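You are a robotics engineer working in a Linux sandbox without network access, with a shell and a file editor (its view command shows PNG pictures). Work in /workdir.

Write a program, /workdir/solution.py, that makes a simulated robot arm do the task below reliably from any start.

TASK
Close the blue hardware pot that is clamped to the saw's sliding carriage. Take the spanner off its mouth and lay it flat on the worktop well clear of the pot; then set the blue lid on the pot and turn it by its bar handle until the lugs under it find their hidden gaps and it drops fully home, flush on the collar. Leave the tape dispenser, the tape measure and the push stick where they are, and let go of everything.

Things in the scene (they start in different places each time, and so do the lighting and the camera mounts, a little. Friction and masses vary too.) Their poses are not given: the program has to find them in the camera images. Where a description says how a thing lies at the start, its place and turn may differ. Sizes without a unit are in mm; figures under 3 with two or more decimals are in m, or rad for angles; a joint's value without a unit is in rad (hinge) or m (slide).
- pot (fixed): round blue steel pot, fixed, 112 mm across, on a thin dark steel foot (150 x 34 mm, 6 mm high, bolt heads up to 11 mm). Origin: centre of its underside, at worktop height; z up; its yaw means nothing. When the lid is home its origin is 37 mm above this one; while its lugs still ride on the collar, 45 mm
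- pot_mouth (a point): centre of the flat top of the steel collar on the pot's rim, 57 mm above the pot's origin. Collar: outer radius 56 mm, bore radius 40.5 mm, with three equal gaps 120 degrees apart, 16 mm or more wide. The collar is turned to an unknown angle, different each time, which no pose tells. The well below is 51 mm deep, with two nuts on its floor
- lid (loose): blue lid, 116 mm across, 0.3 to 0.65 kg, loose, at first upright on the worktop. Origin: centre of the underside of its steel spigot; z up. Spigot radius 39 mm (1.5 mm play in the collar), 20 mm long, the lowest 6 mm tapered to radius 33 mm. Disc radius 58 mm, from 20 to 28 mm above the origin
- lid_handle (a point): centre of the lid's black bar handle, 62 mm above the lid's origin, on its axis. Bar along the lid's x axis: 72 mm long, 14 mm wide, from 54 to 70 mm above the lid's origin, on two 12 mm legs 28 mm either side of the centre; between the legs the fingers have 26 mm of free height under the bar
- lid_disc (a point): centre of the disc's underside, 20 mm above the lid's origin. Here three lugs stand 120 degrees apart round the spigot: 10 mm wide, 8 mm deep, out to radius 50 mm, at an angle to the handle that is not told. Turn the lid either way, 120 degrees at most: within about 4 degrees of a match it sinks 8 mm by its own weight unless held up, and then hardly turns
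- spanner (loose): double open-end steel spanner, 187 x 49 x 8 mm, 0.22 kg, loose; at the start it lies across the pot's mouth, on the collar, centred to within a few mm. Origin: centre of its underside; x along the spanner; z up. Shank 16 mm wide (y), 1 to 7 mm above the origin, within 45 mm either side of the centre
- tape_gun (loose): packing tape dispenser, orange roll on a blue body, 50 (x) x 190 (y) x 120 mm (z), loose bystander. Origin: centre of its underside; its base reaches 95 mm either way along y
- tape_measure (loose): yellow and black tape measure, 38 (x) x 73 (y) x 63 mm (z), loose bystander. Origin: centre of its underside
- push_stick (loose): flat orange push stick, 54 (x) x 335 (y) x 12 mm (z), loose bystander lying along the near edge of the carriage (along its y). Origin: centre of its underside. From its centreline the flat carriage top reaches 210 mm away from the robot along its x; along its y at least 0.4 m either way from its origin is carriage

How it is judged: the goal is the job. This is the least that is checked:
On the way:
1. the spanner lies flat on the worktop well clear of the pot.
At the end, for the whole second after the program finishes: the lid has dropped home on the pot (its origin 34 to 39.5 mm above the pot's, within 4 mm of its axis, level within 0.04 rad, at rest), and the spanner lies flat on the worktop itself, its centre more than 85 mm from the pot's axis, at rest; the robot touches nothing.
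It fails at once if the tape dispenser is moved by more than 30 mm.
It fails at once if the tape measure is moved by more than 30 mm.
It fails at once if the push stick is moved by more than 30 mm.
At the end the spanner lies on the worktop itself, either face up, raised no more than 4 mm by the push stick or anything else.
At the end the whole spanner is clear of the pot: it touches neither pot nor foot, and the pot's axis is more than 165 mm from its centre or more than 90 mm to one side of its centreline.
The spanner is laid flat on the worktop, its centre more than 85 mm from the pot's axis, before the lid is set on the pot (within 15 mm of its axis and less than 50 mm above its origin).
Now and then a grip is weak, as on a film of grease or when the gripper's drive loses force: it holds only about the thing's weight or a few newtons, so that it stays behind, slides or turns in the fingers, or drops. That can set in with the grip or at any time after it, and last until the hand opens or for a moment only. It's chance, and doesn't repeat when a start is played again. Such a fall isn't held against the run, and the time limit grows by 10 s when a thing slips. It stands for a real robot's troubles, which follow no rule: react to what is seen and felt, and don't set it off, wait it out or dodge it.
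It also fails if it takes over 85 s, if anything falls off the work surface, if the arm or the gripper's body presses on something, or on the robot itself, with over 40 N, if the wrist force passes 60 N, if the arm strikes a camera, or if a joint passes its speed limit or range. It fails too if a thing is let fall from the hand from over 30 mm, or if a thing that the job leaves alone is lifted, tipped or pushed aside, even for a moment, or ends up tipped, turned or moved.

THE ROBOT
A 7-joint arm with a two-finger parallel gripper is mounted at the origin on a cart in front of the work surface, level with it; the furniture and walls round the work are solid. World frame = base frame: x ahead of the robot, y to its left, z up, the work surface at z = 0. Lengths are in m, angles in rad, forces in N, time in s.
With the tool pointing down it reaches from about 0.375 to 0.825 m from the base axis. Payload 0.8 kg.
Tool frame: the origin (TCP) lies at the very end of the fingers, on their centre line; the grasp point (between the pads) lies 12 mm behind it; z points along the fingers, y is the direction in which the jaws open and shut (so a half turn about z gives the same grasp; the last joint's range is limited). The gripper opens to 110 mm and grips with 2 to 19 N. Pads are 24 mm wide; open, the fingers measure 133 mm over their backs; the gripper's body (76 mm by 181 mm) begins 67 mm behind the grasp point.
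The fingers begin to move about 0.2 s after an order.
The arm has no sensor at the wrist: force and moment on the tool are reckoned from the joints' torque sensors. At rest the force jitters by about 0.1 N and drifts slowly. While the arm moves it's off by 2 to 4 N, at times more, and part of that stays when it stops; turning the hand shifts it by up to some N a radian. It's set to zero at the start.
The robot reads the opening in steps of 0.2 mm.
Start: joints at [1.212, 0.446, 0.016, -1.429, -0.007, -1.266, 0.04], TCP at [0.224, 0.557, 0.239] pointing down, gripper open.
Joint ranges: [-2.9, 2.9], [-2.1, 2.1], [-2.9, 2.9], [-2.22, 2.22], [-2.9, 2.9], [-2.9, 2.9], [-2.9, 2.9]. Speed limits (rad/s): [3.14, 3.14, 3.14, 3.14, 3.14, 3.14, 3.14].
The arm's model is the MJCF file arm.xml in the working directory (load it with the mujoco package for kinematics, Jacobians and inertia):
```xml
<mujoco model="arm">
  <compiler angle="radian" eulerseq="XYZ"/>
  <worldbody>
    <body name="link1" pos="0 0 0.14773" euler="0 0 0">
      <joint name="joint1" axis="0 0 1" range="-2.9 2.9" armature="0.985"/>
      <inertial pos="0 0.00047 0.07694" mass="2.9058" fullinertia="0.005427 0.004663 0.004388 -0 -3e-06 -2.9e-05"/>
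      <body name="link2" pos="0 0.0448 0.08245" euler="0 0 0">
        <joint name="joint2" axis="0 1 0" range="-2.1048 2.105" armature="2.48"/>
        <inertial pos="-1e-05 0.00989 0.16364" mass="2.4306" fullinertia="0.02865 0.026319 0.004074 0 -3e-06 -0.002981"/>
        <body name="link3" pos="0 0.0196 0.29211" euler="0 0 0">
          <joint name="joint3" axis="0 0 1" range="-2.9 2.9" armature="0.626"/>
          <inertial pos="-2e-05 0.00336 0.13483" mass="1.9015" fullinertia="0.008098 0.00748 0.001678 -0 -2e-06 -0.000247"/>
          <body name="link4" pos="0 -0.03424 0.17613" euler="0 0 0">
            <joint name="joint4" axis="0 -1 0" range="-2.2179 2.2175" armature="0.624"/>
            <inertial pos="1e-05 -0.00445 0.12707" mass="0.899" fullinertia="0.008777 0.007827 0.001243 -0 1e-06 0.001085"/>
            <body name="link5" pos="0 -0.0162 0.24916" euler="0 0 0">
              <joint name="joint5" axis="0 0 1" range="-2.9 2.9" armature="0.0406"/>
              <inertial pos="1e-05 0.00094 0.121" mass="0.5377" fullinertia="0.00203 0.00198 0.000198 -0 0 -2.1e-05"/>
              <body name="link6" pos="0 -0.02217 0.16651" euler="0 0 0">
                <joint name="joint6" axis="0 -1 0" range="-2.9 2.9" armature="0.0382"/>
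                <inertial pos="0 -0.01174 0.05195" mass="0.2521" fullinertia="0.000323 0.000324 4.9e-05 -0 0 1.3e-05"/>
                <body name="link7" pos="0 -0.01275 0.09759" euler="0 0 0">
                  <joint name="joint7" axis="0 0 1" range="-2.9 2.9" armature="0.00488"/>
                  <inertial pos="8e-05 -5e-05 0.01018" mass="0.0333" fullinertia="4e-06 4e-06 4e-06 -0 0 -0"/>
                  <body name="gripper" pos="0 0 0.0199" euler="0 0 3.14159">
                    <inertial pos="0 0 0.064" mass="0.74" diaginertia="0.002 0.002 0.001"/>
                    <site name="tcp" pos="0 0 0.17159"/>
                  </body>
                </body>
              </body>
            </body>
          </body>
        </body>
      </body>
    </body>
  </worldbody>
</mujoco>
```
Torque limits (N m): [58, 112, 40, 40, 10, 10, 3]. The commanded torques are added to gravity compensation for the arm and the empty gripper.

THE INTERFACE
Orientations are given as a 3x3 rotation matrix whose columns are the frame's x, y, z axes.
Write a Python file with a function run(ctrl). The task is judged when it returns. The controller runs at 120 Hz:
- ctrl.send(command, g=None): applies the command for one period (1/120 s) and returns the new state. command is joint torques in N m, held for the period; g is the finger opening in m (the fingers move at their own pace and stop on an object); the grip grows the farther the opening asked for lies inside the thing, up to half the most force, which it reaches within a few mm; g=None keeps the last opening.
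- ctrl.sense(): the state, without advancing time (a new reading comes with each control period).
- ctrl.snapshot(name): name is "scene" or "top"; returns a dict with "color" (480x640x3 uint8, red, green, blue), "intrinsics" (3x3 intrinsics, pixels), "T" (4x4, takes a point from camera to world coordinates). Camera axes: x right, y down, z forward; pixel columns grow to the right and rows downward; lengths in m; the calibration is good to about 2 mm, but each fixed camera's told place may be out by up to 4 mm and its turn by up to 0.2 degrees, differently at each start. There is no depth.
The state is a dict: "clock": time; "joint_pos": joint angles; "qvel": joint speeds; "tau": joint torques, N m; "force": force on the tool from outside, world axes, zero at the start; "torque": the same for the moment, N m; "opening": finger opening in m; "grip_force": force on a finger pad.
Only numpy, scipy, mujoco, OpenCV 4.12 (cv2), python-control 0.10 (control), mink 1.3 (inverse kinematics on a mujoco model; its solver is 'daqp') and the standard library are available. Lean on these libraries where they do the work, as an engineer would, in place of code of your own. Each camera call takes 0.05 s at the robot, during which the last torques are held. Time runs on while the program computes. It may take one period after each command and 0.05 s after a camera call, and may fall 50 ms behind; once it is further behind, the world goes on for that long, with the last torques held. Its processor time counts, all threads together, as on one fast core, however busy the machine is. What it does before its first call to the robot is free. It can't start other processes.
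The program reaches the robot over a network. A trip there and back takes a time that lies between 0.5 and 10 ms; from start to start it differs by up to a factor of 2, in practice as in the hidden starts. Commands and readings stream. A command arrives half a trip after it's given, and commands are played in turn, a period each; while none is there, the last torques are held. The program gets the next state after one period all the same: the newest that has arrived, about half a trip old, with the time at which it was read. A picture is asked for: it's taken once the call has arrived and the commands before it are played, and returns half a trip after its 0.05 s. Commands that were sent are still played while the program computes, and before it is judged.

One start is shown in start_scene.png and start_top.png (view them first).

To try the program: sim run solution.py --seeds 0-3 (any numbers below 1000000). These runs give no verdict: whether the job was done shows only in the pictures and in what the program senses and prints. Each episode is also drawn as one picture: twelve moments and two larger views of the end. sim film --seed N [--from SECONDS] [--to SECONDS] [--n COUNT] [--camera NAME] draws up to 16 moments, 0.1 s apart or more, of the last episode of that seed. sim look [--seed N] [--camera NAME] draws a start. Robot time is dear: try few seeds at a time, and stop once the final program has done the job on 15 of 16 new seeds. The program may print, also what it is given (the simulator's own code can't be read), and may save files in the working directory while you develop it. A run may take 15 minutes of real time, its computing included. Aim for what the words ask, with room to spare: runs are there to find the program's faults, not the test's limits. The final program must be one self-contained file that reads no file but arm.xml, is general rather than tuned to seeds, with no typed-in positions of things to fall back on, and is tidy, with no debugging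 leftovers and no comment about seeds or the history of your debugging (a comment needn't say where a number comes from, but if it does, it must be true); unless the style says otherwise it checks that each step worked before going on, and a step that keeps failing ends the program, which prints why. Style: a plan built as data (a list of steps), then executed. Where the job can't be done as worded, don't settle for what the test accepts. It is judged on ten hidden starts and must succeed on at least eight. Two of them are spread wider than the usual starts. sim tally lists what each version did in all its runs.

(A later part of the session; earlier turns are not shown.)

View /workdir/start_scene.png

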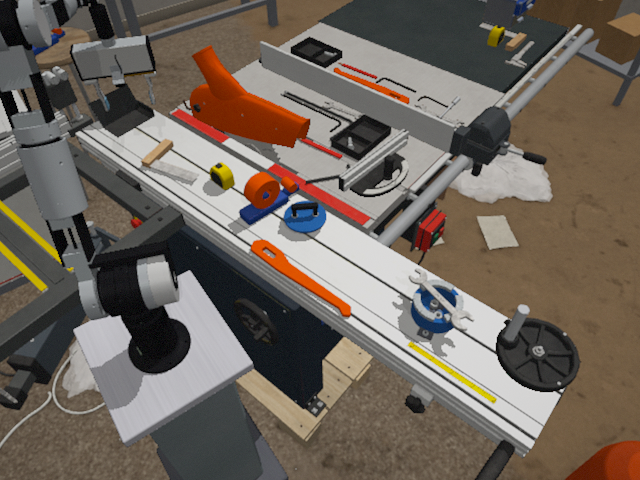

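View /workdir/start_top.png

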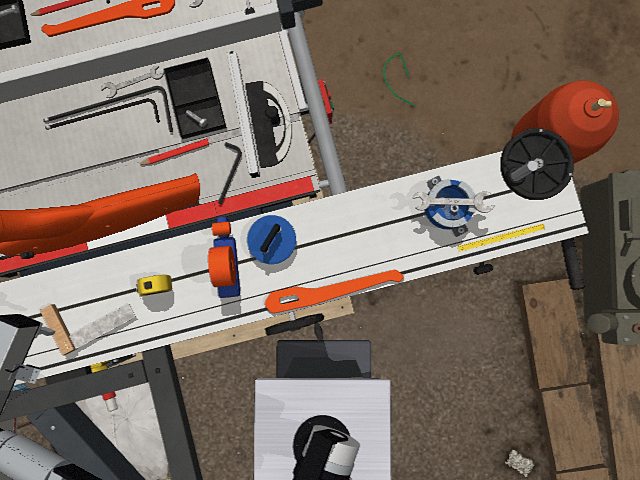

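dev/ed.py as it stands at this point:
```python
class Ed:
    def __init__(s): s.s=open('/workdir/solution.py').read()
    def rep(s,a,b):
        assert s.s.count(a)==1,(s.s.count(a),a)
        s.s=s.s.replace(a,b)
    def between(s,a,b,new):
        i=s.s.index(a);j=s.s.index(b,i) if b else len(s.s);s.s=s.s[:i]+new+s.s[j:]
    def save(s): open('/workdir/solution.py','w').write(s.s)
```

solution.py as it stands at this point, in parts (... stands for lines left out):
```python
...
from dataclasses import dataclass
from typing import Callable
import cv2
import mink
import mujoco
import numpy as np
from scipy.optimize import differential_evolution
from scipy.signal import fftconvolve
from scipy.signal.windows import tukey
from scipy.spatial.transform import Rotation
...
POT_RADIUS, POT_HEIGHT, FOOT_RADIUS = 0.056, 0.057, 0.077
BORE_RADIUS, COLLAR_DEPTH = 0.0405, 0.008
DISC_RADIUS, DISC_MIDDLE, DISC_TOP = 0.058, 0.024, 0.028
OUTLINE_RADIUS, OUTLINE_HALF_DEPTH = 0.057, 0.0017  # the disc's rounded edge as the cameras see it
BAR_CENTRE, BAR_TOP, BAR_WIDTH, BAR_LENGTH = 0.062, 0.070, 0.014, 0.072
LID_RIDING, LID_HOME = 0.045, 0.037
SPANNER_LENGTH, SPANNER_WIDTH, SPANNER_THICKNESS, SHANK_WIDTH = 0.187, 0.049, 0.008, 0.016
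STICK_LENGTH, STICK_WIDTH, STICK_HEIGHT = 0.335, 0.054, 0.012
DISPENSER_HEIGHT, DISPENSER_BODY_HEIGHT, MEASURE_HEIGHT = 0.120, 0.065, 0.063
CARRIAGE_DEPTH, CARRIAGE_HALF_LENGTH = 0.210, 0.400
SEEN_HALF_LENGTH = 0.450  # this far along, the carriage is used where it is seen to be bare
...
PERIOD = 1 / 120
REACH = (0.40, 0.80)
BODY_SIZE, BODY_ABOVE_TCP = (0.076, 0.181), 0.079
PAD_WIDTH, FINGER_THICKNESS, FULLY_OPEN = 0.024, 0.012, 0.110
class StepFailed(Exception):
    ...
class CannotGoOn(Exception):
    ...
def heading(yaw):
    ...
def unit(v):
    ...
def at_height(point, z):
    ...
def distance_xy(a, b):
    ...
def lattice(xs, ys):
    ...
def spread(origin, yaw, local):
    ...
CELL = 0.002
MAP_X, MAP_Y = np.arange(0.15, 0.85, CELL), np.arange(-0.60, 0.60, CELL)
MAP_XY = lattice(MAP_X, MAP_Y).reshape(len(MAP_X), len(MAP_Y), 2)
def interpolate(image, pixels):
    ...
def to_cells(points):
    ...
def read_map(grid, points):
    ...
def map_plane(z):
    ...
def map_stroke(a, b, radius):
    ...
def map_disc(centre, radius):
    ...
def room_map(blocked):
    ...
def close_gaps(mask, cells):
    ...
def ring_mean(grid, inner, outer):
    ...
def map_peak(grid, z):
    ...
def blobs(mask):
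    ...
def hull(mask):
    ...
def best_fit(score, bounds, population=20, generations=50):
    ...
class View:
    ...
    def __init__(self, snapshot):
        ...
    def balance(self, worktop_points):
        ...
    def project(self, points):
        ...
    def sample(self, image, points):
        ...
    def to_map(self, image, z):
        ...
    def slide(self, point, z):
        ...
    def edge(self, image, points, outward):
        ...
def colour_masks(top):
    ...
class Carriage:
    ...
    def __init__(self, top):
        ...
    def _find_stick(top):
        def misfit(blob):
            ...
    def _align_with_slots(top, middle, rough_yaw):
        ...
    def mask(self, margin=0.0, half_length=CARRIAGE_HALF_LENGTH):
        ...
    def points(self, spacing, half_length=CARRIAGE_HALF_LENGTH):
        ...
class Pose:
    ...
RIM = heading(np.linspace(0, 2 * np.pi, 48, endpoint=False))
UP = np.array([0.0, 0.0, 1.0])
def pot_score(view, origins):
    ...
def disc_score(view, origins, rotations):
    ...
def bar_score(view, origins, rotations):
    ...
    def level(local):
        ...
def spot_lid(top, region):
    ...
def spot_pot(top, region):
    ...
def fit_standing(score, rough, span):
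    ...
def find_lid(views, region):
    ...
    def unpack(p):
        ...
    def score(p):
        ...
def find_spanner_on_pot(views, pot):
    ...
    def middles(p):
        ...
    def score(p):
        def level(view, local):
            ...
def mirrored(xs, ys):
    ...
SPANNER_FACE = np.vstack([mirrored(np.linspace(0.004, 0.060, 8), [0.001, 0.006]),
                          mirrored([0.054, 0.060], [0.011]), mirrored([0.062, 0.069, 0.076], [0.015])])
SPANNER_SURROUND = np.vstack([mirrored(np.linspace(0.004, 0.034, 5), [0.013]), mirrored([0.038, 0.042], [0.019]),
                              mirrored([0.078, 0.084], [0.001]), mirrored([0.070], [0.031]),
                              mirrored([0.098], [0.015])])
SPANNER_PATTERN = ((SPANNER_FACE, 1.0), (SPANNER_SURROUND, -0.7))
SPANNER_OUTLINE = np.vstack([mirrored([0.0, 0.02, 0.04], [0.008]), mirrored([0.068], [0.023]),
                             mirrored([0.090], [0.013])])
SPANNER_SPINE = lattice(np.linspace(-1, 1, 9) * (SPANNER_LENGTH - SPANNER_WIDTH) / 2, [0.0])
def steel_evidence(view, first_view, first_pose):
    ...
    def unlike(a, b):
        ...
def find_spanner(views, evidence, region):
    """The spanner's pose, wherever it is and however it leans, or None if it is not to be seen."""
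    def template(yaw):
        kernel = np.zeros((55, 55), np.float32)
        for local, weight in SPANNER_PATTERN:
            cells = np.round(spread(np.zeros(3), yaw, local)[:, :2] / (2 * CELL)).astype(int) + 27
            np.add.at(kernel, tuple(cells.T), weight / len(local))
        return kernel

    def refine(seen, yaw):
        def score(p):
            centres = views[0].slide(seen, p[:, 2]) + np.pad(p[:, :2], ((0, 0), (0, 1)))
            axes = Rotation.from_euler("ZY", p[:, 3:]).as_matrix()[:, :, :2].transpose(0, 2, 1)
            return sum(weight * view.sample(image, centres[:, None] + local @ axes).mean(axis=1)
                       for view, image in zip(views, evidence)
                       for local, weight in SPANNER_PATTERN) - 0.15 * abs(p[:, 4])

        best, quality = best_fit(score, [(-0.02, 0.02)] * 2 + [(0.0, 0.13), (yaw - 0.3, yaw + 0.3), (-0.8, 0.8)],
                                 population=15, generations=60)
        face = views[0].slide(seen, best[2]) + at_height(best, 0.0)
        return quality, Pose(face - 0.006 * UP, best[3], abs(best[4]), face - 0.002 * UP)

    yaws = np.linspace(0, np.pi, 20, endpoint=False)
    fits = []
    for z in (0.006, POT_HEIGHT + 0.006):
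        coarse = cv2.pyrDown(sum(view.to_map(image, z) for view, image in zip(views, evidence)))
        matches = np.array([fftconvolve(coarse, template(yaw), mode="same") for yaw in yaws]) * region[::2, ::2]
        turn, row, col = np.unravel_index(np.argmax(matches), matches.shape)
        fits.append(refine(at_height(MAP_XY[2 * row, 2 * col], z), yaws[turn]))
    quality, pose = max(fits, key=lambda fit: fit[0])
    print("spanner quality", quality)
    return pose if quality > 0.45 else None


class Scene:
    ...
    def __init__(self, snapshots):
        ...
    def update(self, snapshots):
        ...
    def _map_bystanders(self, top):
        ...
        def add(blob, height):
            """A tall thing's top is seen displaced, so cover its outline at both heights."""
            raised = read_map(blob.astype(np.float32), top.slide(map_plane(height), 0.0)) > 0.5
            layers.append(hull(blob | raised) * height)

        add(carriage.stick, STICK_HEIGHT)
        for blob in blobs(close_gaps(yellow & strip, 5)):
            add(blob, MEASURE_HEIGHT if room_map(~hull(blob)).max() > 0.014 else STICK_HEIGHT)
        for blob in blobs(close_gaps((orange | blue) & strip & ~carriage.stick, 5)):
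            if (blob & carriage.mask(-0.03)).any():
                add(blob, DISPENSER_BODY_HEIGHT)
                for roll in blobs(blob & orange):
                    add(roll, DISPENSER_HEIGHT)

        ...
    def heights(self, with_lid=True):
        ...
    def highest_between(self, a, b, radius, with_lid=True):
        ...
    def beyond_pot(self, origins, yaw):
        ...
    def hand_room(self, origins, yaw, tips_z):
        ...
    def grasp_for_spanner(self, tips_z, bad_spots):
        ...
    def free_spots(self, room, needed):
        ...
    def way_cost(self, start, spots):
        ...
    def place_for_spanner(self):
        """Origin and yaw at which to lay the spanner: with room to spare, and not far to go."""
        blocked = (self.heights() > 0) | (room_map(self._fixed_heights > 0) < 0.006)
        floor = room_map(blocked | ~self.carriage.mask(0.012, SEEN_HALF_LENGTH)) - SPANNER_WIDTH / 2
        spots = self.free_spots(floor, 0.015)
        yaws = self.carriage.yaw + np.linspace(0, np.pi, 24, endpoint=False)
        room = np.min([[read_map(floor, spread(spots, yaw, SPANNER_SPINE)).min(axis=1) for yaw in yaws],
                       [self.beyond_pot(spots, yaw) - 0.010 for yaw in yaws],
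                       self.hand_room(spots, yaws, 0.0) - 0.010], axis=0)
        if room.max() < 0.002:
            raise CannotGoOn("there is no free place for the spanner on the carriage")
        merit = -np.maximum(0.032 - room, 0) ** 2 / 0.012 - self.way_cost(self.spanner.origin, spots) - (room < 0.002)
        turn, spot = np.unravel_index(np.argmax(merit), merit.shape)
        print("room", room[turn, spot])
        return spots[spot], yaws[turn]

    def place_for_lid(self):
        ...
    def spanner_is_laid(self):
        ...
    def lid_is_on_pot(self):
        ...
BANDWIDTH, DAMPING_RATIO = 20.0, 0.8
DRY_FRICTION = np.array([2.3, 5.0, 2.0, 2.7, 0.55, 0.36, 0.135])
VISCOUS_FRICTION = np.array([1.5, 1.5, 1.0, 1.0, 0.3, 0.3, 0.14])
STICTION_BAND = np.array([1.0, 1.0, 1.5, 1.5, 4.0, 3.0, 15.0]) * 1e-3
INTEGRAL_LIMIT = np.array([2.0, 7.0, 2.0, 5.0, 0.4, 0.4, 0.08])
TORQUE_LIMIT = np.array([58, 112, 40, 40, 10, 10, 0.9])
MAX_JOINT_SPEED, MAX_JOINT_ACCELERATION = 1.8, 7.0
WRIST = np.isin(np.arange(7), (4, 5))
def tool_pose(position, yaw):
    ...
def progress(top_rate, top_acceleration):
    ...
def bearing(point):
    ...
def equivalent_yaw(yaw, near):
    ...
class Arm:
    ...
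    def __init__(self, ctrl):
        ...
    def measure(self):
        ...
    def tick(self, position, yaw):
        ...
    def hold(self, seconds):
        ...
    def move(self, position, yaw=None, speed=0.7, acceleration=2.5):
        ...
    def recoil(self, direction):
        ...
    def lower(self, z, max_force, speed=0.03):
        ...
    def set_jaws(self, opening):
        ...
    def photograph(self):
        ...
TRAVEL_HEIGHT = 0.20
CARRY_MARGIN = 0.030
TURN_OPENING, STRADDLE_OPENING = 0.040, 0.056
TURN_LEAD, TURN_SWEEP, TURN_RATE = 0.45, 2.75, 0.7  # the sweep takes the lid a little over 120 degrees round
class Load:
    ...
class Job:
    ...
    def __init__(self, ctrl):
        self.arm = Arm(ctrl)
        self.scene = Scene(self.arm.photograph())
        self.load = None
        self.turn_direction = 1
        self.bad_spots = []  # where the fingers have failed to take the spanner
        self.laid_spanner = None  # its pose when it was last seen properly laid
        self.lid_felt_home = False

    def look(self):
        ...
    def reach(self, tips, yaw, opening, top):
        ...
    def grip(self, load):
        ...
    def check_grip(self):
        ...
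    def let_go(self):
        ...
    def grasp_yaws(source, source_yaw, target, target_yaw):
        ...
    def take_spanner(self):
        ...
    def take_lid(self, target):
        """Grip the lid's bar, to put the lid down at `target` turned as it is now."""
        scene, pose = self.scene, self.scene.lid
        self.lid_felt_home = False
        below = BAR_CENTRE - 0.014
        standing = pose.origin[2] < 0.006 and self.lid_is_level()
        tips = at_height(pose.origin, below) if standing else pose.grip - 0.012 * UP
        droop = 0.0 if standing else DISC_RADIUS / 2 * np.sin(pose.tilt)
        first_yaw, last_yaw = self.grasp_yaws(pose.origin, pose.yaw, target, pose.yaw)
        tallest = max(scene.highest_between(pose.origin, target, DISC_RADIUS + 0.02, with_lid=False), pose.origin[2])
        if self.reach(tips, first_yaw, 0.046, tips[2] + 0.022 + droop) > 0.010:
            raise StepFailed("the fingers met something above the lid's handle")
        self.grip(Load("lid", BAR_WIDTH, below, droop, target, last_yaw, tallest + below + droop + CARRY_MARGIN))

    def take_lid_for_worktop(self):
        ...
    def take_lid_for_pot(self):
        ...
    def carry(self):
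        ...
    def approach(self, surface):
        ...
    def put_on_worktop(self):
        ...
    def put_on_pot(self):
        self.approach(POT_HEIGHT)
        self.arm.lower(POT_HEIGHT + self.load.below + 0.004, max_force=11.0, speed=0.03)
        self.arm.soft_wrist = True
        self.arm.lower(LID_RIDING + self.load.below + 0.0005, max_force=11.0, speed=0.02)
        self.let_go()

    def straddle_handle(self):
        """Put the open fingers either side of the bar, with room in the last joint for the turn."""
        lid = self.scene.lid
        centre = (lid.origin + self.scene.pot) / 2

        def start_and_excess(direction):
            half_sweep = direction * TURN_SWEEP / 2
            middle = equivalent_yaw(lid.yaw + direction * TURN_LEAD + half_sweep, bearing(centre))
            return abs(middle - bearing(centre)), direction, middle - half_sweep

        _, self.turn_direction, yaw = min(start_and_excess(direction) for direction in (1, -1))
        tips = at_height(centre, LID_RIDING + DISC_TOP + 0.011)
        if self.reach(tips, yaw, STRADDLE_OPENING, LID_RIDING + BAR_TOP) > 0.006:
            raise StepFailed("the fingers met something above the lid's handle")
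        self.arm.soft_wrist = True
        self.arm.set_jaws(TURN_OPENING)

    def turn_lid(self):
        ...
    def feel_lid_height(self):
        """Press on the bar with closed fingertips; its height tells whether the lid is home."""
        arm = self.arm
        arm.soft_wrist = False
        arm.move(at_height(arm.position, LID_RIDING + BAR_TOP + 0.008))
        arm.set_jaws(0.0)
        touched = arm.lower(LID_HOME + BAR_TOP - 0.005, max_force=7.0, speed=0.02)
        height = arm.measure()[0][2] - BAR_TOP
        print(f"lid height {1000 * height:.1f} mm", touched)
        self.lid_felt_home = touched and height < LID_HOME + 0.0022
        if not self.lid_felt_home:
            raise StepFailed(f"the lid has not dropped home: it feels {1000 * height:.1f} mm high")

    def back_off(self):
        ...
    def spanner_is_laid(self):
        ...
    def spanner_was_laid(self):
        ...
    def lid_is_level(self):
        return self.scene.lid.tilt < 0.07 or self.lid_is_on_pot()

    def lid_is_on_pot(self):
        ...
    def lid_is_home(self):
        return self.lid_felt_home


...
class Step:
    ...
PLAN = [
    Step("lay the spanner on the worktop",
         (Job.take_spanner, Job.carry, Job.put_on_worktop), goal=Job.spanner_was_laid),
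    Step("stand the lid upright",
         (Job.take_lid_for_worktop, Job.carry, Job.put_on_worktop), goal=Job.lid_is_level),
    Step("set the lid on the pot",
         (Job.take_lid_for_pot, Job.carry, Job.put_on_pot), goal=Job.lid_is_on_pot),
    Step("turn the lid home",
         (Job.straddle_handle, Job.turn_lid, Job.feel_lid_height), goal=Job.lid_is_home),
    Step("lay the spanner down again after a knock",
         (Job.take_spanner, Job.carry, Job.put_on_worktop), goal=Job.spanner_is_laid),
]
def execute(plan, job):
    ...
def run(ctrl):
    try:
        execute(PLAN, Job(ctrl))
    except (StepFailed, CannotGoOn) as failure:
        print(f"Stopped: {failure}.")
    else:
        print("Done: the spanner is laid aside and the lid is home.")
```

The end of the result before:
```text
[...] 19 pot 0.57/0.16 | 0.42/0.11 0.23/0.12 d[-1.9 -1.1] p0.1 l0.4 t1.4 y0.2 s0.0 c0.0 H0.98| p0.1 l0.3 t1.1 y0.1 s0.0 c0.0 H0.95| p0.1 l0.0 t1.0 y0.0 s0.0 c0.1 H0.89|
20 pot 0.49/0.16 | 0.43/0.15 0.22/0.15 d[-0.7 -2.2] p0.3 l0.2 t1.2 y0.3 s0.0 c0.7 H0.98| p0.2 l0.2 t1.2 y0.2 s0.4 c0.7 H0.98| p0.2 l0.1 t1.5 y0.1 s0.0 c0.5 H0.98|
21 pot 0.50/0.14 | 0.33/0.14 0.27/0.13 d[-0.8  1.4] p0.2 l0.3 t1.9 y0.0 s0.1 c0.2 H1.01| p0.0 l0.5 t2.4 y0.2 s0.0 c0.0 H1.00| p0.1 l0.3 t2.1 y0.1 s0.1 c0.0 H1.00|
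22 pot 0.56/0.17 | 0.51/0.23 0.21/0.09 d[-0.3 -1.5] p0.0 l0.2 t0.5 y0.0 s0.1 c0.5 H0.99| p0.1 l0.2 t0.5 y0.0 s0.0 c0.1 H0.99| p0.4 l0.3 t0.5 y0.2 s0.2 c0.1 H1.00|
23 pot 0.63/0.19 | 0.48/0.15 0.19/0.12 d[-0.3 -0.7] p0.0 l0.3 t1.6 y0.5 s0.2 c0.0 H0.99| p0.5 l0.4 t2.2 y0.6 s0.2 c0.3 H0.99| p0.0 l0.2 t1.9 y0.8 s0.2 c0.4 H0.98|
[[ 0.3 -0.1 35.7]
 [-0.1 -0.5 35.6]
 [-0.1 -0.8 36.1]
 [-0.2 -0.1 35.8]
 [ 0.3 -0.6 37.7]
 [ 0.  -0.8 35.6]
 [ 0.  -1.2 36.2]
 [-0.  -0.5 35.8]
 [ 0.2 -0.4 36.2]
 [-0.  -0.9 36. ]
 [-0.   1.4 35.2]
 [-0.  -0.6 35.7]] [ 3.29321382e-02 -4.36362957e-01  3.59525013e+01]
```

```bash
cd /workdir/dev; python - <<'E'
from ed import Ed
e=Ed()
e.rep('        print("room", room[turn, spot])\n','')
e.rep('    print("spanner quality", quality)\n','')
e.rep('''        height = arm.measure()[0][2] - BAR_TOP
        print(f"lid height {1000 * height:.1f} mm", touched)
        self.lid_felt_home = touched and height < LID_HOME + 0.0022
        if not self.lid_felt_home:
            raise StepFailed(f"the lid has not dropped home: it feels {1000 * height:.1f} mm high")
''','''        if not touched:
            raise StepFailed("the fingertips did not find the lid's handle")
        self.lid_height = arm.measure()[0][2] - BAR_TOP
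        if not self.lid_is_home():
            raise StepFailed(f"the lid has not dropped home: it is {1000 * self.lid_height:.1f} mm up")
''')
e.rep("        self.lid_felt_home = False\n\n    def look","        self.lid_height = np.inf  # above the pot's origin, as last felt\n\n    def look")
e.rep("        self.lid_felt_home = False\n","        self.lid_height = np.inf\n")
e.rep("return self.lid_felt_home","return self.lid_height < LID_HOME + 0.0015")
e.rep("return self.scene.lid.tilt < 0.07 or self.lid_is_on_pot()","return self.scene.lid.tilt < 0.1")
e.rep('''        execute(PLAN, Job(ctrl))
''','''        job = Job(ctrl)
        execute(PLAN, job)
''')
e.rep('''print("Done: the spanner is laid aside and the lid is home.")''','''gap = distance_xy(job.scene.spanner.origin, job.scene.pot)
        print(f"Done: the lid is home, {1000 * job.lid_height:.1f} mm above the pot's origin, "
              f"and the spanner lies {1000 * gap:.0f} mm from the pot's axis.")''')
e.between("        self.approach(POT_HEIGHT)","    def straddle",'''        arm, below = self.arm, self.load.below
        self.approach(POT_HEIGHT)
        if not arm.lower(POT_HEIGHT + below + 0.004, max_force=11.0, speed=0.03):
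            arm.soft_wrist = True
            arm.lower(LID_RIDING + below + 0.0005, max_force=11.0, speed=0.02)
        self.let_go()

''')
e.rep('''                for roll in blobs(blob & orange):
                    add(roll, DISPENSER_HEIGHT)
''','''        for blob in blobs(orange & ~carriage.stick & carriage.mask(0.10)):
            add(blob, DISPENSER_HEIGHT)  # the tape roll, and the saw's blade guard beside the carriage
''')
e.save()
E
cat ../solution.py
```

```text
"""Close the hardware pot: lay the spanner aside, set the lid on the pot and turn it home.

The job is the list PLAN at the end of this file. After each step the arm moves out of the
cameras' way and looks; the first step whose goal is not met is the one that is done next.
Lengths are in m, angles in rad, forces in N.
"""
from dataclasses import dataclass
from typing import Callable

import cv2
import mink
import mujoco
import numpy as np
from scipy.optimize import differential_evolution
from scipy.signal import fftconvolve
from scipy.signal.windows import tukey
from scipy.spatial.transform import Rotation

cv2.setNumThreads(1)

# The things
POT_RADIUS, POT_HEIGHT, FOOT_RADIUS = 0.056, 0.057, 0.077
BORE_RADIUS, COLLAR_DEPTH = 0.0405, 0.008
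DISC_RADIUS, DISC_MIDDLE, DISC_TOP = 0.058, 0.024, 0.028
OUTLINE_RADIUS, OUTLINE_HALF_DEPTH = 0.057, 0.0017  # the disc's rounded edge as the cameras see it
BAR_CENTRE, BAR_TOP, BAR_WIDTH, BAR_LENGTH = 0.062, 0.070, 0.014, 0.072
LID_RIDING, LID_HOME = 0.045, 0.037
SPANNER_LENGTH, SPANNER_WIDTH, SPANNER_THICKNESS, SHANK_WIDTH = 0.187, 0.049, 0.008, 0.016
STICK_LENGTH, STICK_WIDTH, STICK_HEIGHT = 0.335, 0.054, 0.012
DISPENSER_HEIGHT, DISPENSER_BODY_HEIGHT, MEASURE_HEIGHT = 0.120, 0.065, 0.063
CARRIAGE_DEPTH, CARRIAGE_HALF_LENGTH = 0.210, 0.400
SEEN_HALF_LENGTH = 0.450  # this far along, the carriage is used where it is seen to be bare

# The robot
PERIOD = 1 / 120
REACH = (0.40, 0.80)
BODY_SIZE, BODY_ABOVE_TCP = (0.076, 0.181), 0.079
PAD_WIDTH, FINGER_THICKNESS, FULLY_OPEN = 0.024, 0.012, 0.110


class StepFailed(Exception):
    """An action did not go as intended, but may be tried again; the message says why."""


class CannotGoOn(Exception):
    """The job cannot be finished; the message says why."""


def heading(yaw):
    """Horizontal unit vector(s) for the given angle(s)."""
    return np.stack([np.cos(yaw), np.sin(yaw), np.zeros_like(yaw)], axis=-1)


def unit(v):
    return v / np.linalg.norm(v, axis=-1, keepdims=True)


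def at_height(point, z):
    return np.array([point[0], point[1], z])


def distance_xy(a, b):
    return np.linalg.norm(a[..., :2] - b[..., :2], axis=-1)


def lattice(xs, ys):
    """All pairs of the given coordinates, as rows."""
    return np.stack(np.meshgrid(xs, ys, indexing="ij"), axis=-1).reshape(-1, 2)


def spread(origin, yaw, local):
    """World points (poses, points, 3) for plane coordinates `local` in each of the level poses."""
    return (origin[..., None, :] + local[:, :1] * heading(yaw)[..., None, :]
            + local[:, 1:] * heading(yaw + np.pi / 2)[..., None, :])


# ---------------------------------------------------------------------------------------------
# Seeing
# ---------------------------------------------------------------------------------------------

CELL = 0.002
MAP_X, MAP_Y = np.arange(0.15, 0.85, CELL), np.arange(-0.60, 0.60, CELL)
MAP_XY = lattice(MAP_X, MAP_Y).reshape(len(MAP_X), len(MAP_Y), 2)


def interpolate(image, pixels):
    """Bilinear samples of an image at a two-dimensional array of (column, row) pairs."""
    return cv2.remap(image, pixels.astype(np.float32), None, cv2.INTER_LINEAR, borderMode=cv2.BORDER_REPLICATE)


def to_cells(points):
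    return (points[..., 1::-1] - MAP_XY[0, 0, ::-1]) / CELL


def read_map(grid, points):
    return interpolate(grid, to_cells(points))


def map_plane(z):
    return np.dstack([MAP_XY, np.full(MAP_XY.shape[:2], z)])


def map_stroke(a, b, radius):
    """Map mask of all that is within `radius` of the straight line from a to b."""
    mask = np.zeros(MAP_XY.shape[:2], np.uint8)
    ends = [np.round(to_cells(point)).astype(int) for point in (a, b)]
    return cv2.line(mask, *ends, 1, 2 * round(radius / CELL)) > 0


def map_disc(centre, radius):
    return map_stroke(centre, centre, radius)


def room_map(blocked):
    """Map of the distance to the nearest blocked cell."""
    return cv2.distanceTransform((~blocked).astype(np.uint8), cv2.DIST_L2, cv2.DIST_MASK_PRECISE) * CELL


def close_gaps(mask, cells):
    return cv2.morphologyEx(mask.astype(np.uint8), cv2.MORPH_CLOSE, np.ones((cells, cells), np.uint8)) > 0


def ring_mean(grid, inner, outer):
    """For each map cell, the mean of `grid` over a ring round it."""
    steps = np.arange(-round(outer / CELL), round(outer / CELL) + 1) * CELL
    radius = np.hypot(steps[:, None], steps[None, :])
    kernel = ((radius >= inner) & (radius <= outer)).astype(np.float32)
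    return fftconvolve(grid.astype(np.float32), kernel / kernel.sum(), mode="same")


def map_peak(grid, z):
    row, col = np.unravel_index(np.argmax(grid), grid.shape)
    return at_height(MAP_XY[row, col], z), grid[row, col]


def blobs(mask):
    """The connected parts of a map mask, each as a mask."""
    count, labels, stats, _ = cv2.connectedComponentsWithStats(mask.astype(np.uint8))
    return [labels == i for i in range(1, count) if stats[i, cv2.CC_STAT_AREA] > 25]


def hull(mask):
    filled = np.zeros(mask.shape, np.uint8)
    if mask.any():
        cv2.fillConvexPoly(filled, cv2.convexHull(cv2.findNonZero(mask.astype(np.uint8))), 1)
    return filled > 0


def best_fit(score, bounds, population=20, generations=50):
    """The parameters within `bounds` with the highest score, and that score."""
    result = differential_evolution(
        lambda columns: -score(columns.T), bounds, strategy="randtobest1bin", popsize=population,
        maxiter=generations, mutation=(0.4, 0.9), recombination=0.9, tol=1e-4, seed=0,
        vectorized=True, updating="deferred", polish=False)
    return result.x, -result.fun


class View:
    """One picture and the geometry of the camera that took it."""

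    def __init__(self, snapshot):
        self.pixels = snapshot["color"]
        self.projection = snapshot["intrinsics"] @ snapshot["T"][:3, :3].T
        self.eye = snapshot["T"][:3, 3].copy()
        self.rgb = self.red = self.blue = self.bright = self.not_black = None

    def balance(self, worktop_points):
        """Scale the colours so that the worktop is 1 in each channel, and derive the features."""
        white = np.median(self.sample(self.pixels, worktop_points[None])[0], axis=0)
        self.rgb = self.pixels.astype(np.float32) / white.astype(np.float32)
        self.red = np.minimum(self.rgb[..., 0], 1.0)
        self.blue = np.clip(self.rgb[..., 2] - self.rgb[..., 0], 0, 0.6) / 0.6
        self.bright = np.minimum(self.rgb[..., 0], self.rgb[..., 2])
        self.not_black = np.clip(np.maximum(self.rgb[..., 0], self.rgb[..., 2]), 0, 0.55) / 0.55

    def project(self, points):
        matrix = np.column_stack([self.projection, -self.projection @ self.eye])
        return cv2.perspectiveTransform(points, matrix)

    def sample(self, image, points):
        return interpolate(image, self.project(points))

    def to_map(self, image, z):
        """The image projected onto the level plane at height z."""
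        return self.sample(image, map_plane(z))

    def slide(self, point, z):
        """Where the line of sight through `point` is at height z."""
        share = (z - self.eye[2]) / (point[..., 2] - self.eye[2])
        return self.eye + (point - self.eye) * np.asarray(share)[..., None]

    def edge(self, image, points, outward):
        """How sharply the image falls off at each point, going along `outward`."""
        return sum(weight * (self.sample(image, points - gap * outward) - self.sample(image, points + gap * outward))
                   for gap, weight in ((0.0015, 0.7), (0.004, 0.3)))


def colour_masks(top):
    """Map masks of what is orange and what is yellow, as projected onto the worktop."""
    hue, saturation, value = cv2.split(cv2.cvtColor(top.to_map(top.rgb, 0.0), cv2.COLOR_RGB2HSV))
    vivid = (saturation > 0.5) & (value > 0.3)
    return vivid & (saturation > 0.58) & (hue > 5) & (hue < 33), vivid & (hue >= 38) & (hue < 90)


class Carriage:
    """The strip of flat worktop behind the push stick."""

    def __init__(self, top):
        self.stick = self._find_stick(top)
        outline = MAP_XY[self.stick]
        middle = at_height(outline.mean(axis=0), 0.0)
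        across = np.linalg.eigh(np.cov(outline.T))[1][:, 0]
        across *= np.sign(across @ middle[:2])
        self.yaw = self._align_with_slots(top, middle, np.arctan2(across[1], across[0]))
        axes = heading(self.yaw + np.array([0, np.pi / 2]))
        local = outline @ axes[:, :2].T
        self.origin = (local.min(axis=0) + local.max(axis=0)) / 2 @ axes
        self._local = (MAP_XY - self.origin[:2]) @ axes[:, :2].T

    @staticmethod
    def _find_stick(top):
        def misfit(blob):
            width, length = sorted(cv2.minAreaRect(MAP_XY[blob].astype(np.float32))[1])
            return abs(length - STICK_LENGTH) + 2 * abs(width - STICK_WIDTH)

        stick = min(blobs(colour_masks(top)[0]), key=misfit, default=None)
        if stick is None or misfit(stick) > 0.12:
            raise CannotGoOn("the push stick, which marks the carriage, is not in sight")
        return stick

    @staticmethod
    def _align_with_slots(top, middle, rough_yaw):
        """The yaw at which the carriage's slots and edges give the sharpest cross-section."""
        xs, ys = np.arange(-0.04, CARRIAGE_DEPTH + 0.02, CELL), np.linspace(-0.4, 0.4, 50)
        yaws = rough_yaw + np.linspace(-0.15, 0.15, 61)
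        grey = top.sample(top.pixels[..., 1].astype(np.float32), spread(middle, yaws, lattice(xs, ys)))
        sections = grey.reshape(len(yaws), len(xs), len(ys)).mean(axis=2)
        return yaws[np.argmax((np.diff(sections, axis=1) ** 2).sum(axis=1))]

    def mask(self, margin=0.0, half_length=CARRIAGE_HALF_LENGTH):
        x, y = self._local[..., 0], self._local[..., 1]
        return (x > -margin) & (x < CARRIAGE_DEPTH + margin) & (abs(y) < half_length + margin)

    def points(self, spacing, half_length=CARRIAGE_HALF_LENGTH):
        local = lattice(np.arange(0, CARRIAGE_DEPTH, spacing), np.arange(-half_length, half_length, spacing))
        return spread(self.origin, self.yaw, local)


@dataclass
class Pose:
    """Origin of a thing, the heading of its x axis, and its angle off level."""
    origin: np.ndarray
    yaw: float
    tilt: float = 0.0
    grip: np.ndarray = None  # the middle of the part that the fingers take


RIM = heading(np.linspace(0, 2 * np.pi, 48, endpoint=False))
UP = np.array([0.0, 0.0, 1.0])


def pot_score(view, origins):
    """Match of the outlines of the pot's well and wall, for each trial origin.

    They are looked for in the red channel, where the blue parts are dark however they are lit.
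    """
    sight = view.eye - origins[0]
    facing = RIM @ sight / sight[2]
    far, near = RIM[facing < -0.4], RIM[facing > 0.2]
    under_collar = (POT_HEIGHT - COLLAR_DEPTH) * UP
    points = np.vstack([BORE_RADIUS * RIM + POT_HEIGHT * UP, BORE_RADIUS * far + under_collar,
                        POT_RADIUS * near + under_collar, POT_RADIUS * near])
    towards_blue = np.vstack([-RIM, -far, near, -near])
    return view.edge(view.red, origins[:, None] + points, towards_blue).mean(axis=1)


def disc_score(view, origins, rotations):
    """Match of the outline of the lid's disc, for each trial pose."""
    outward = RIM @ rotations.transpose(0, 2, 1)
    facing = np.einsum("nkj,nj->nk", outward, view.eye - origins) > 0
    edge_z = DISC_MIDDLE + np.where(facing, -OUTLINE_HALF_DEPTH, OUTLINE_HALF_DEPTH)[..., None]
    points = origins[:, None] + OUTLINE_RADIUS * outward + edge_z * rotations[:, None, :, 2]
    return view.edge(view.blue, points, outward).mean(axis=1)


def bar_score(view, origins, rotations):
    """How much blacker the lid's bar is than its surroundings, for each trial pose."""
    along, centres = rotations[:, :, 0], origins + BAR_CENTRE * rotations[:, :, 2]
    across = unit(np.cross(along, view.eye - centres))

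    def level(local):
        points = centres[:, None] + local[:, :1] * along[:, None] + local[:, 1:] * across[:, None]
        return view.sample(view.not_black, points).mean(axis=1)

    stations = np.linspace(-0.031, 0.031, 9)
    beside = np.vstack([lattice(stations, [-0.011, 0.011]), lattice([-0.041, 0.041], [-0.003, 0.003])])
    return level(beside) - level(lattice(stations, [-0.004, 0.0, 0.004]))


def spot_lid(top, region):
    """Rough centre of the lid's disc, as if it stood on the worktop: the bluest ring."""
    blue = (top.to_map(top.blue, DISC_TOP) > 0.25) & (top.to_map(top.red, DISC_TOP) < 0.6)
    centre, share = map_peak((ring_mean(blue, 0.036, 0.056) - 0.5 * ring_mean(blue, 0.064, 0.072)) * region,
                             DISC_TOP)
    if share < 0.45:
        raise CannotGoOn("the lid is not in sight on the carriage")
    return centre


def spot_pot(top, region):
    """Rough origin of the pot: a blue well inside a ring of bright steel, with no orange tape about."""
    blue = (top.to_map(top.blue, POT_HEIGHT) > 0.1) & (top.to_map(top.red, POT_HEIGHT) < 0.5)
    well = ring_mean(blue, 0.012, 0.038)
    collar = ring_mean(top.to_map(top.bright, POT_HEIGHT) > 0.5, 0.043, 0.054)
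    orange = ring_mean(colour_masks(top)[0], 0.0, 0.055)
    centre, share = map_peak((well * collar - 2 * orange) * region, 0.0)
    if share < 0.15:
        raise CannotGoOn("the pot is not in sight on the carriage")
    return centre


def fit_standing(score, rough, span):
    """The origin on the worktop, within `span` of a rough one, that scores best."""
    shift, _ = best_fit(lambda p: score(at_height(rough, 0.0) + np.pad(p, ((0, 0), (0, 1)))),
                        [(-span, span)] * 2, generations=25)
    return at_height(rough[:2] + shift, 0.0)


def find_lid(views, region):
    """The lid's pose, wherever it is and however it leans, from both cameras."""
    top = views[0]
    seen = spot_lid(top, region)

    def unpack(p):
        lean = Rotation.from_rotvec(np.pad(p[:, 4:], ((0, 0), (0, 1))))
        rotations = (lean * Rotation.from_rotvec(p[:, 3:4] * UP)).as_matrix()
        discs = top.slide(seen, p[:, 2] + DISC_TOP) + np.pad(p[:, :2], ((0, 0), (0, 1)))
        return discs - DISC_TOP * rotations[:, :, 2], rotations

    def score(p):
        poses = unpack(p)
        return sum(disc_score(view, *poses) + 0.5 * bar_score(view, *poses) for view in views)

    bounds = [(-0.012, 0.012)] * 2 + [(-0.005, 0.13), (-0.3, np.pi + 0.3)] + [(-0.7, 0.7)] * 2
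    best, quality = best_fit(score, bounds, population=15, generations=90)
    (origin,), (rotation,) = unpack(best[None])
    if quality < 0.7:
        raise CannotGoOn("the lid is not to be seen with its handle up")
    return Pose(origin, np.arctan2(rotation[1, 0], rotation[0, 0]), np.arccos(min(rotation[2, 2], 1.0)),
                origin + BAR_CENTRE * rotation[:, 2])


def find_spanner_on_pot(views, pot):
    """The spanner's pose from its shank, which shows bright against the pot's well."""
    stations = np.linspace(-0.030, 0.030, 13)
    on, beside = lattice(stations, [-0.006, 0.0, 0.006]), lattice(stations, [-0.0105, 0.0105])

    def middles(p):
        return at_height(pot, POT_HEIGHT + 0.006) + p[:, 1:] * heading(p[:, 0] + np.pi / 2)
< truncated lines 360-718 >
... is given up if the tool meets anything."""
        start, start_yaw = self.position, self.yaw
        step, turn = position - start, 0.0 if yaw is None else yaw - start_yaw
        length = max(np.linalg.norm(step), 0.01)
        shares = np.linspace(0, 1, 30)
        swing = bearing((start + np.outer(shares, step)).T)
        joint_travel = max(abs(np.gradient([swing, swing - turn * shares], shares, axis=1)).max(), 0.01)
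        recent = self.force.copy()
        for share in progress(min(speed / length, MAX_JOINT_SPEED / joint_travel),
                              min(acceleration / length, MAX_JOINT_ACCELERATION / joint_travel)):
            self.tick(start + share * step, start_yaw + share * turn)
            recent += 0.02 * (self.force - recent)
            if np.linalg.norm(self.force - recent) > 20:
                self.recoil(-step / length)
                raise StepFailed("the arm ran into something")

    def recoil(self, direction):
        """Brake, give up the path, and draw back a little."""
        for _ in range(15):
            braking = -30 * self.inertia @ self.state["qvel"]
            self.state = self.ctrl.send(np.clip(braking, -TORQUE_LIMIT, TORQUE_LIMIT), self.opening)
        self.path.update(self.state["joint_pos"])
        self.speeds, self.integral = np.zeros(7), np.zeros(7)
        start, yaw = self.measure()
        for share in progress(3.0, 30.0):
            self.tick(start + 0.008 * share * direction, equivalent_yaw(yaw, self.yaw))

    def lower(self, z, max_force, speed=0.03):
        """Go down slowly to height z; stop early, and return True, on meeting `max_force`."""
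        self.hold(0.15)
        free, rate = self.force[2], 0.0
        while self.position[2] > z + 1e-5:
            rate = min(rate + 0.2 * PERIOD, speed, np.sqrt(0.4 * (self.position[2] - z)))
            self.tick(at_height(self.position, max(self.position[2] - rate * PERIOD, z)), self.yaw)
            if self.force[2] - free > max_force:
                return True
        return False

    def set_jaws(self, opening):
        """Order an opening and wait until the fingers have stopped."""
        self.opening = opening
        self.hold(0.3)
        for _ in range(20):
            before = self.state["opening"]
            self.hold(0.08)
            if abs(self.state["opening"] - before) < 0.0005:
                break

    def photograph(self):
        """Both cameras' pictures. The arm is left with gravity compensation alone, at rest."""
        self.state = self.ctrl.send(np.zeros(7), self.opening)
        return [self.ctrl.snapshot(name) for name in ("top", "scene")]


# ---------------------------------------------------------------------------------------------
# The job
# ---------------------------------------------------------------------------------------------

TRAVEL_HEIGHT = 0.20
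CARRY_MARGIN = 0.030
TURN_OPENING, STRADDLE_OPENING = 0.040, 0.056
TURN_LEAD, TURN_SWEEP, TURN_RATE = 0.45, 2.75, 0.7  # the sweep takes the lid a little over 120 degrees round


@dataclass
class Load:
    """A thing that is to be carried, and where it is to go."""
    name: str
    width: float  # between the pads
    below: float  # how far it reaches below the fingertips when level
    droop: float  # how much farther it may reach down because it is not level
    target: np.ndarray
    yaw: float  # of the tool at the target
    carry_height: float  # of the fingertips


class Job:
    """The actions and goals that the plan is made of."""

    def __init__(self, ctrl):
        self.arm = Arm(ctrl)
        self.scene = Scene(self.arm.photograph())
        self.load = None
        self.turn_direction = 1
        self.bad_spots = []  # where the fingers have failed to take the spanner
        self.laid_spanner = None  # its pose when it was last seen properly laid
        self.lid_height = np.inf  # above the pot's origin, as last felt

    def look(self):
        arm = self.arm
        arm.soft_wrist = False
        if arm.position[2] < TRAVEL_HEIGHT:
            arm.move(at_height(arm.position, TRAVEL_HEIGHT), speed=0.4)
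        arm.move(*arm.parking)
        arm.hold(0.15)
        self.scene.update(arm.photograph())

    def reach(self, tips, yaw, opening, top):
        """Bring the open fingers down to `tips`, slowly from height `top` on; return how far short they stop."""
        arm = self.arm
        top = max(top, self.scene.highest_between(tips, tips, opening / 2 + 0.025))
        arm.opening = opening
        arm.move(at_height(tips, max(TRAVEL_HEIGHT, top + 0.04)), yaw)
        arm.move(at_height(tips, top + 0.012), speed=0.3, acceleration=2.0)
        if arm.lower(tips[2], max_force=7.0, speed=0.04):
            arm.move(at_height(tips, arm.measure()[0][2] + 0.001))
        arm.hold(0.1)
        return arm.measure()[0][2] - tips[2]

    def grip(self, load):
        """Close the jaws; if they grip feebly, open them and close them again."""
        arm = self.arm
        for _ in range(3):
            arm.set_jaws(0.0)
            if not -0.004 < arm.state["opening"] - load.width < 0.008:
                raise StepFailed(f"the jaws closed to {1000 * arm.state['opening']:.0f} mm, not on the {load.name}")
            if arm.state["grip_force"] > 6.0:
                self.load = load
                return
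            arm.set_jaws(load.width + 0.015)
        raise StepFailed(f"the grip on the {load.name} stays weak")

    def check_grip(self):
        if self.arm.state["opening"] < self.load.width / 2:
            name, self.load = self.load.name, None
            raise StepFailed(f"the {name} slipped out of the fingers")

    def let_go(self):
        self.arm.set_jaws(0.036)
        self.load = None

    @staticmethod
    def grasp_yaws(source, source_yaw, target, target_yaw):
        """Tool yaws for taking a thing and for putting it down, both easy on the last joint."""
        here, there = bearing(source), bearing(target)
        turn = equivalent_yaw(target_yaw, source_yaw + there - here) - source_yaw
        first = equivalent_yaw(source_yaw, (here + there - turn) / 2)
        return first, first + turn

    def take_spanner(self):
        scene, pose = self.scene, self.scene.spanner
        if pose is None:
            raise CannotGoOn("the spanner is not in sight on the carriage")
        on_collar = distance_xy(pose.origin, scene.pot) < 0.045 and abs(pose.origin[2] - POT_HEIGHT) < 0.014
        if on_collar and pose.tilt < 0.25:
            tips_z, droop = POT_HEIGHT - 0.002, 0.0
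        else:
            tips_z, droop = max(pose.origin[2] - 0.010, 0.0005), SPANNER_LENGTH / 2 * np.sin(pose.tilt)
        shift, yaw, opening = scene.grasp_for_spanner(tips_z, self.bad_spots)
        place, place_yaw = scene.place_for_spanner()
        first_yaw, last_yaw = self.grasp_yaws(pose.origin, yaw, place, place_yaw)
        tips = at_height(pose.grip, tips_z) + shift * heading(pose.yaw)
        place = place + (tips - pose.grip) @ heading(first_yaw) * heading(last_yaw)
        droop += abs(shift)
        tallest = max(scene.highest_between(pose.origin, place, SPANNER_LENGTH / 2 + 0.02), pose.origin[2])
        self.bad_spots.append(tips)
        self.reach(tips, first_yaw, opening, tips_z + 0.010 + droop / 2)
        self.grip(Load("spanner", SHANK_WIDTH, 0.0, droop, place, last_yaw, tallest + droop + CARRY_MARGIN))
        self.bad_spots.clear()

    def take_lid(self, target):
        """Grip the lid's bar, to put the lid down at `target` turned as it is now."""
        scene, pose = self.scene, self.scene.lid
        self.lid_height = np.inf
        below = BAR_CENTRE - 0.014
        standing = pose.origin[2] < 0.006 and self.lid_is_level()
        tips = at_height(pose.origin, below) if standing else pose.grip - 0.012 * UP
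        droop = 0.0 if standing else DISC_RADIUS / 2 * np.sin(pose.tilt)
        first_yaw, last_yaw = self.grasp_yaws(pose.origin, pose.yaw, target, pose.yaw)
        tallest = max(scene.highest_between(pose.origin, target, DISC_RADIUS + 0.02, with_lid=False), pose.origin[2])
        if self.reach(tips, first_yaw, 0.046, tips[2] + 0.022 + droop) > 0.010:
            raise StepFailed("the fingers met something above the lid's handle")
        self.grip(Load("lid", BAR_WIDTH, below, droop, target, last_yaw, tallest + below + droop + CARRY_MARGIN))

    def take_lid_for_worktop(self):
        self.take_lid(self.scene.place_for_lid())

    def take_lid_for_pot(self):
        self.take_lid(self.scene.pot)

    def carry(self):
        """Lift the load just clear of all that is on its way, and take it over its target."""
        arm, load = self.arm, self.load
        arm.move(at_height(arm.position, load.carry_height), speed=0.2, acceleration=1.0)
        self.check_grip()
        arm.move(at_height(load.target, load.carry_height), load.yaw, speed=0.25, acceleration=1.0)
        self.check_grip()

    def approach(self, surface):
        """Bring the load down to a little above the given height."""
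        arm, load = self.arm, self.load
        z = min(surface + load.below + load.droop + 0.018, arm.position[2])
        arm.move(at_height(arm.position, z), speed=0.15, acceleration=1.0)
        self.check_grip()

    def put_on_worktop(self):
        self.approach(0.0)
        self.arm.lower(self.load.below + 0.0005, max_force=10.0, speed=0.03)
        self.let_go()

    def put_on_pot(self):
        arm, below = self.arm, self.load.below
        self.approach(POT_HEIGHT)
        if not arm.lower(POT_HEIGHT + below + 0.004, max_force=11.0, speed=0.03):
            arm.soft_wrist = True
            arm.lower(LID_RIDING + below + 0.0005, max_force=11.0, speed=0.02)
        self.let_go()

    def straddle_handle(self):
        """Put the open fingers either side of the bar, with room in the last joint for the turn."""
        lid = self.scene.lid
        centre = (lid.origin + self.scene.pot) / 2

        def start_and_excess(direction):
            half_sweep = direction * TURN_SWEEP / 2
            middle = equivalent_yaw(lid.yaw + direction * TURN_LEAD + half_sweep, bearing(centre))
            return abs(middle - bearing(centre)), direction, middle - half_sweep

        _, self.turn_direction, yaw = min(start_and_excess(direction) for direction in (1, -1))
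        tips = at_height(centre, LID_RIDING + DISC_TOP + 0.011)
        if self.reach(tips, yaw, STRADDLE_OPENING, LID_RIDING + BAR_TOP) > 0.006:
            raise StepFailed("the fingers met something above the lid's handle")
        self.arm.soft_wrist = True
        self.arm.set_jaws(TURN_OPENING)

    def turn_lid(self):
        """Push the bar round with the fingers' edges, so that the lid is free to sink, until it stops."""
        arm = self.arm
        start, rate, turned = arm.yaw, 0.0, 0.0
        while turned < TURN_SWEEP:
            rate = min(rate + 3.0 * PERIOD, TURN_RATE)
            turned += rate * PERIOD
            arm.tick(arm.position, start + self.turn_direction * turned)
            lag = abs(arm.path.q[6] - arm.state["joint_pos"][6])
            if lag > 0.15 or arm.state["opening"] > TURN_OPENING + 0.004:
                break
        arm.opening = STRADDLE_OPENING
        arm.move(arm.position, arm.yaw - self.turn_direction * (lag + 0.15))
        arm.hold(0.2)

    def feel_lid_height(self):
        """Press on the bar with closed fingertips; its height tells whether the lid is home."""
        arm = self.arm
        arm.soft_wrist = False
        arm.move(at_height(arm.position, LID_RIDING + BAR_TOP + 0.008))
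        arm.set_jaws(0.0)
        touched = arm.lower(LID_HOME + BAR_TOP - 0.005, max_force=7.0, speed=0.02)
        if not touched:
            raise StepFailed("the fingertips did not find the lid's handle")
        self.lid_height = arm.measure()[0][2] - BAR_TOP
        if not self.lid_is_home():
            raise StepFailed(f"the lid has not dropped home: it is {1000 * self.lid_height:.1f} mm up")

    def back_off(self):
        """After a failure: put down whatever is still held, and open the hand."""
        if self.load is not None:
            self.arm.lower(self.load.below, max_force=11.0, speed=0.04)
        if self.arm.opening < 0.03:
            self.let_go()

    def spanner_is_laid(self):
        """It is seen to be laid, or it has not moved since it was."""
        pose, laid = self.scene.spanner, self.laid_spanner
        if self.scene.spanner_is_laid():
            self.laid_spanner = pose
            return True
        return (pose is not None and laid is not None and distance_xy(pose.origin, laid.origin) < 0.009
                and abs(np.sin(pose.yaw - laid.yaw)) < 0.05)

    def spanner_was_laid(self):
        """Stays true once seen, for a fallen lid may hide the spanner."""
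        return self.spanner_is_laid() or self.laid_spanner is not None

    def lid_is_level(self):
        return self.scene.lid.tilt < 0.1

    def lid_is_on_pot(self):
        return self.scene.lid_is_on_pot()

    def lid_is_home(self):
        return self.lid_height < LID_HOME + 0.0015


@dataclass(frozen=True)
class Step:
    name: str
    actions: tuple[Callable[[Job], None], ...]
    goal: Callable[[Job], bool]
    tries: int = 6


PLAN = [
    Step("lay the spanner on the worktop",
         (Job.take_spanner, Job.carry, Job.put_on_worktop), goal=Job.spanner_was_laid),
    Step("stand the lid upright",
         (Job.take_lid_for_worktop, Job.carry, Job.put_on_worktop), goal=Job.lid_is_level),
    Step("set the lid on the pot",
         (Job.take_lid_for_pot, Job.carry, Job.put_on_pot), goal=Job.lid_is_on_pot),
    Step("turn the lid home",
         (Job.straddle_handle, Job.turn_lid, Job.feel_lid_height), goal=Job.lid_is_home),
    Step("lay the spanner down again after a knock",
         (Job.take_spanner, Job.carry, Job.put_on_worktop), goal=Job.spanner_is_laid),
]


def execute(plan, job):
    """Do the first step whose goal is not met, look at the result, and repeat."""
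    tries = dict.fromkeys(plan, 0)
    while step := next((step for step in plan if not step.goal(job)), None):
        if tries[step] == step.tries:
            raise CannotGoOn(f"could not {step.name} in {step.tries} tries")
        tries[step] += 1
        print(f"{job.arm.state['clock']:5.1f} s: {step.name}")
        try:
            for action in step.actions:
                action(job)
        except StepFailed as failure:
            print(f"{job.arm.state['clock']:5.1f} s: {failure}")
            job.back_off()
        job.look()


def run(ctrl):
    try:
        job = Job(ctrl)
        execute(PLAN, job)
    except (StepFailed, CannotGoOn) as failure:
        print(f"Stopped: {failure}.")
    else:
        gap = distance_xy(job.scene.spanner.origin, job.scene.pot)
        print(f"Done: the lid is home, {1000 * job.lid_height:.1f} mm above the pot's origin, "
              f"and the spanner lies {1000 * gap:.0f} mm from the pot's axis.")
```

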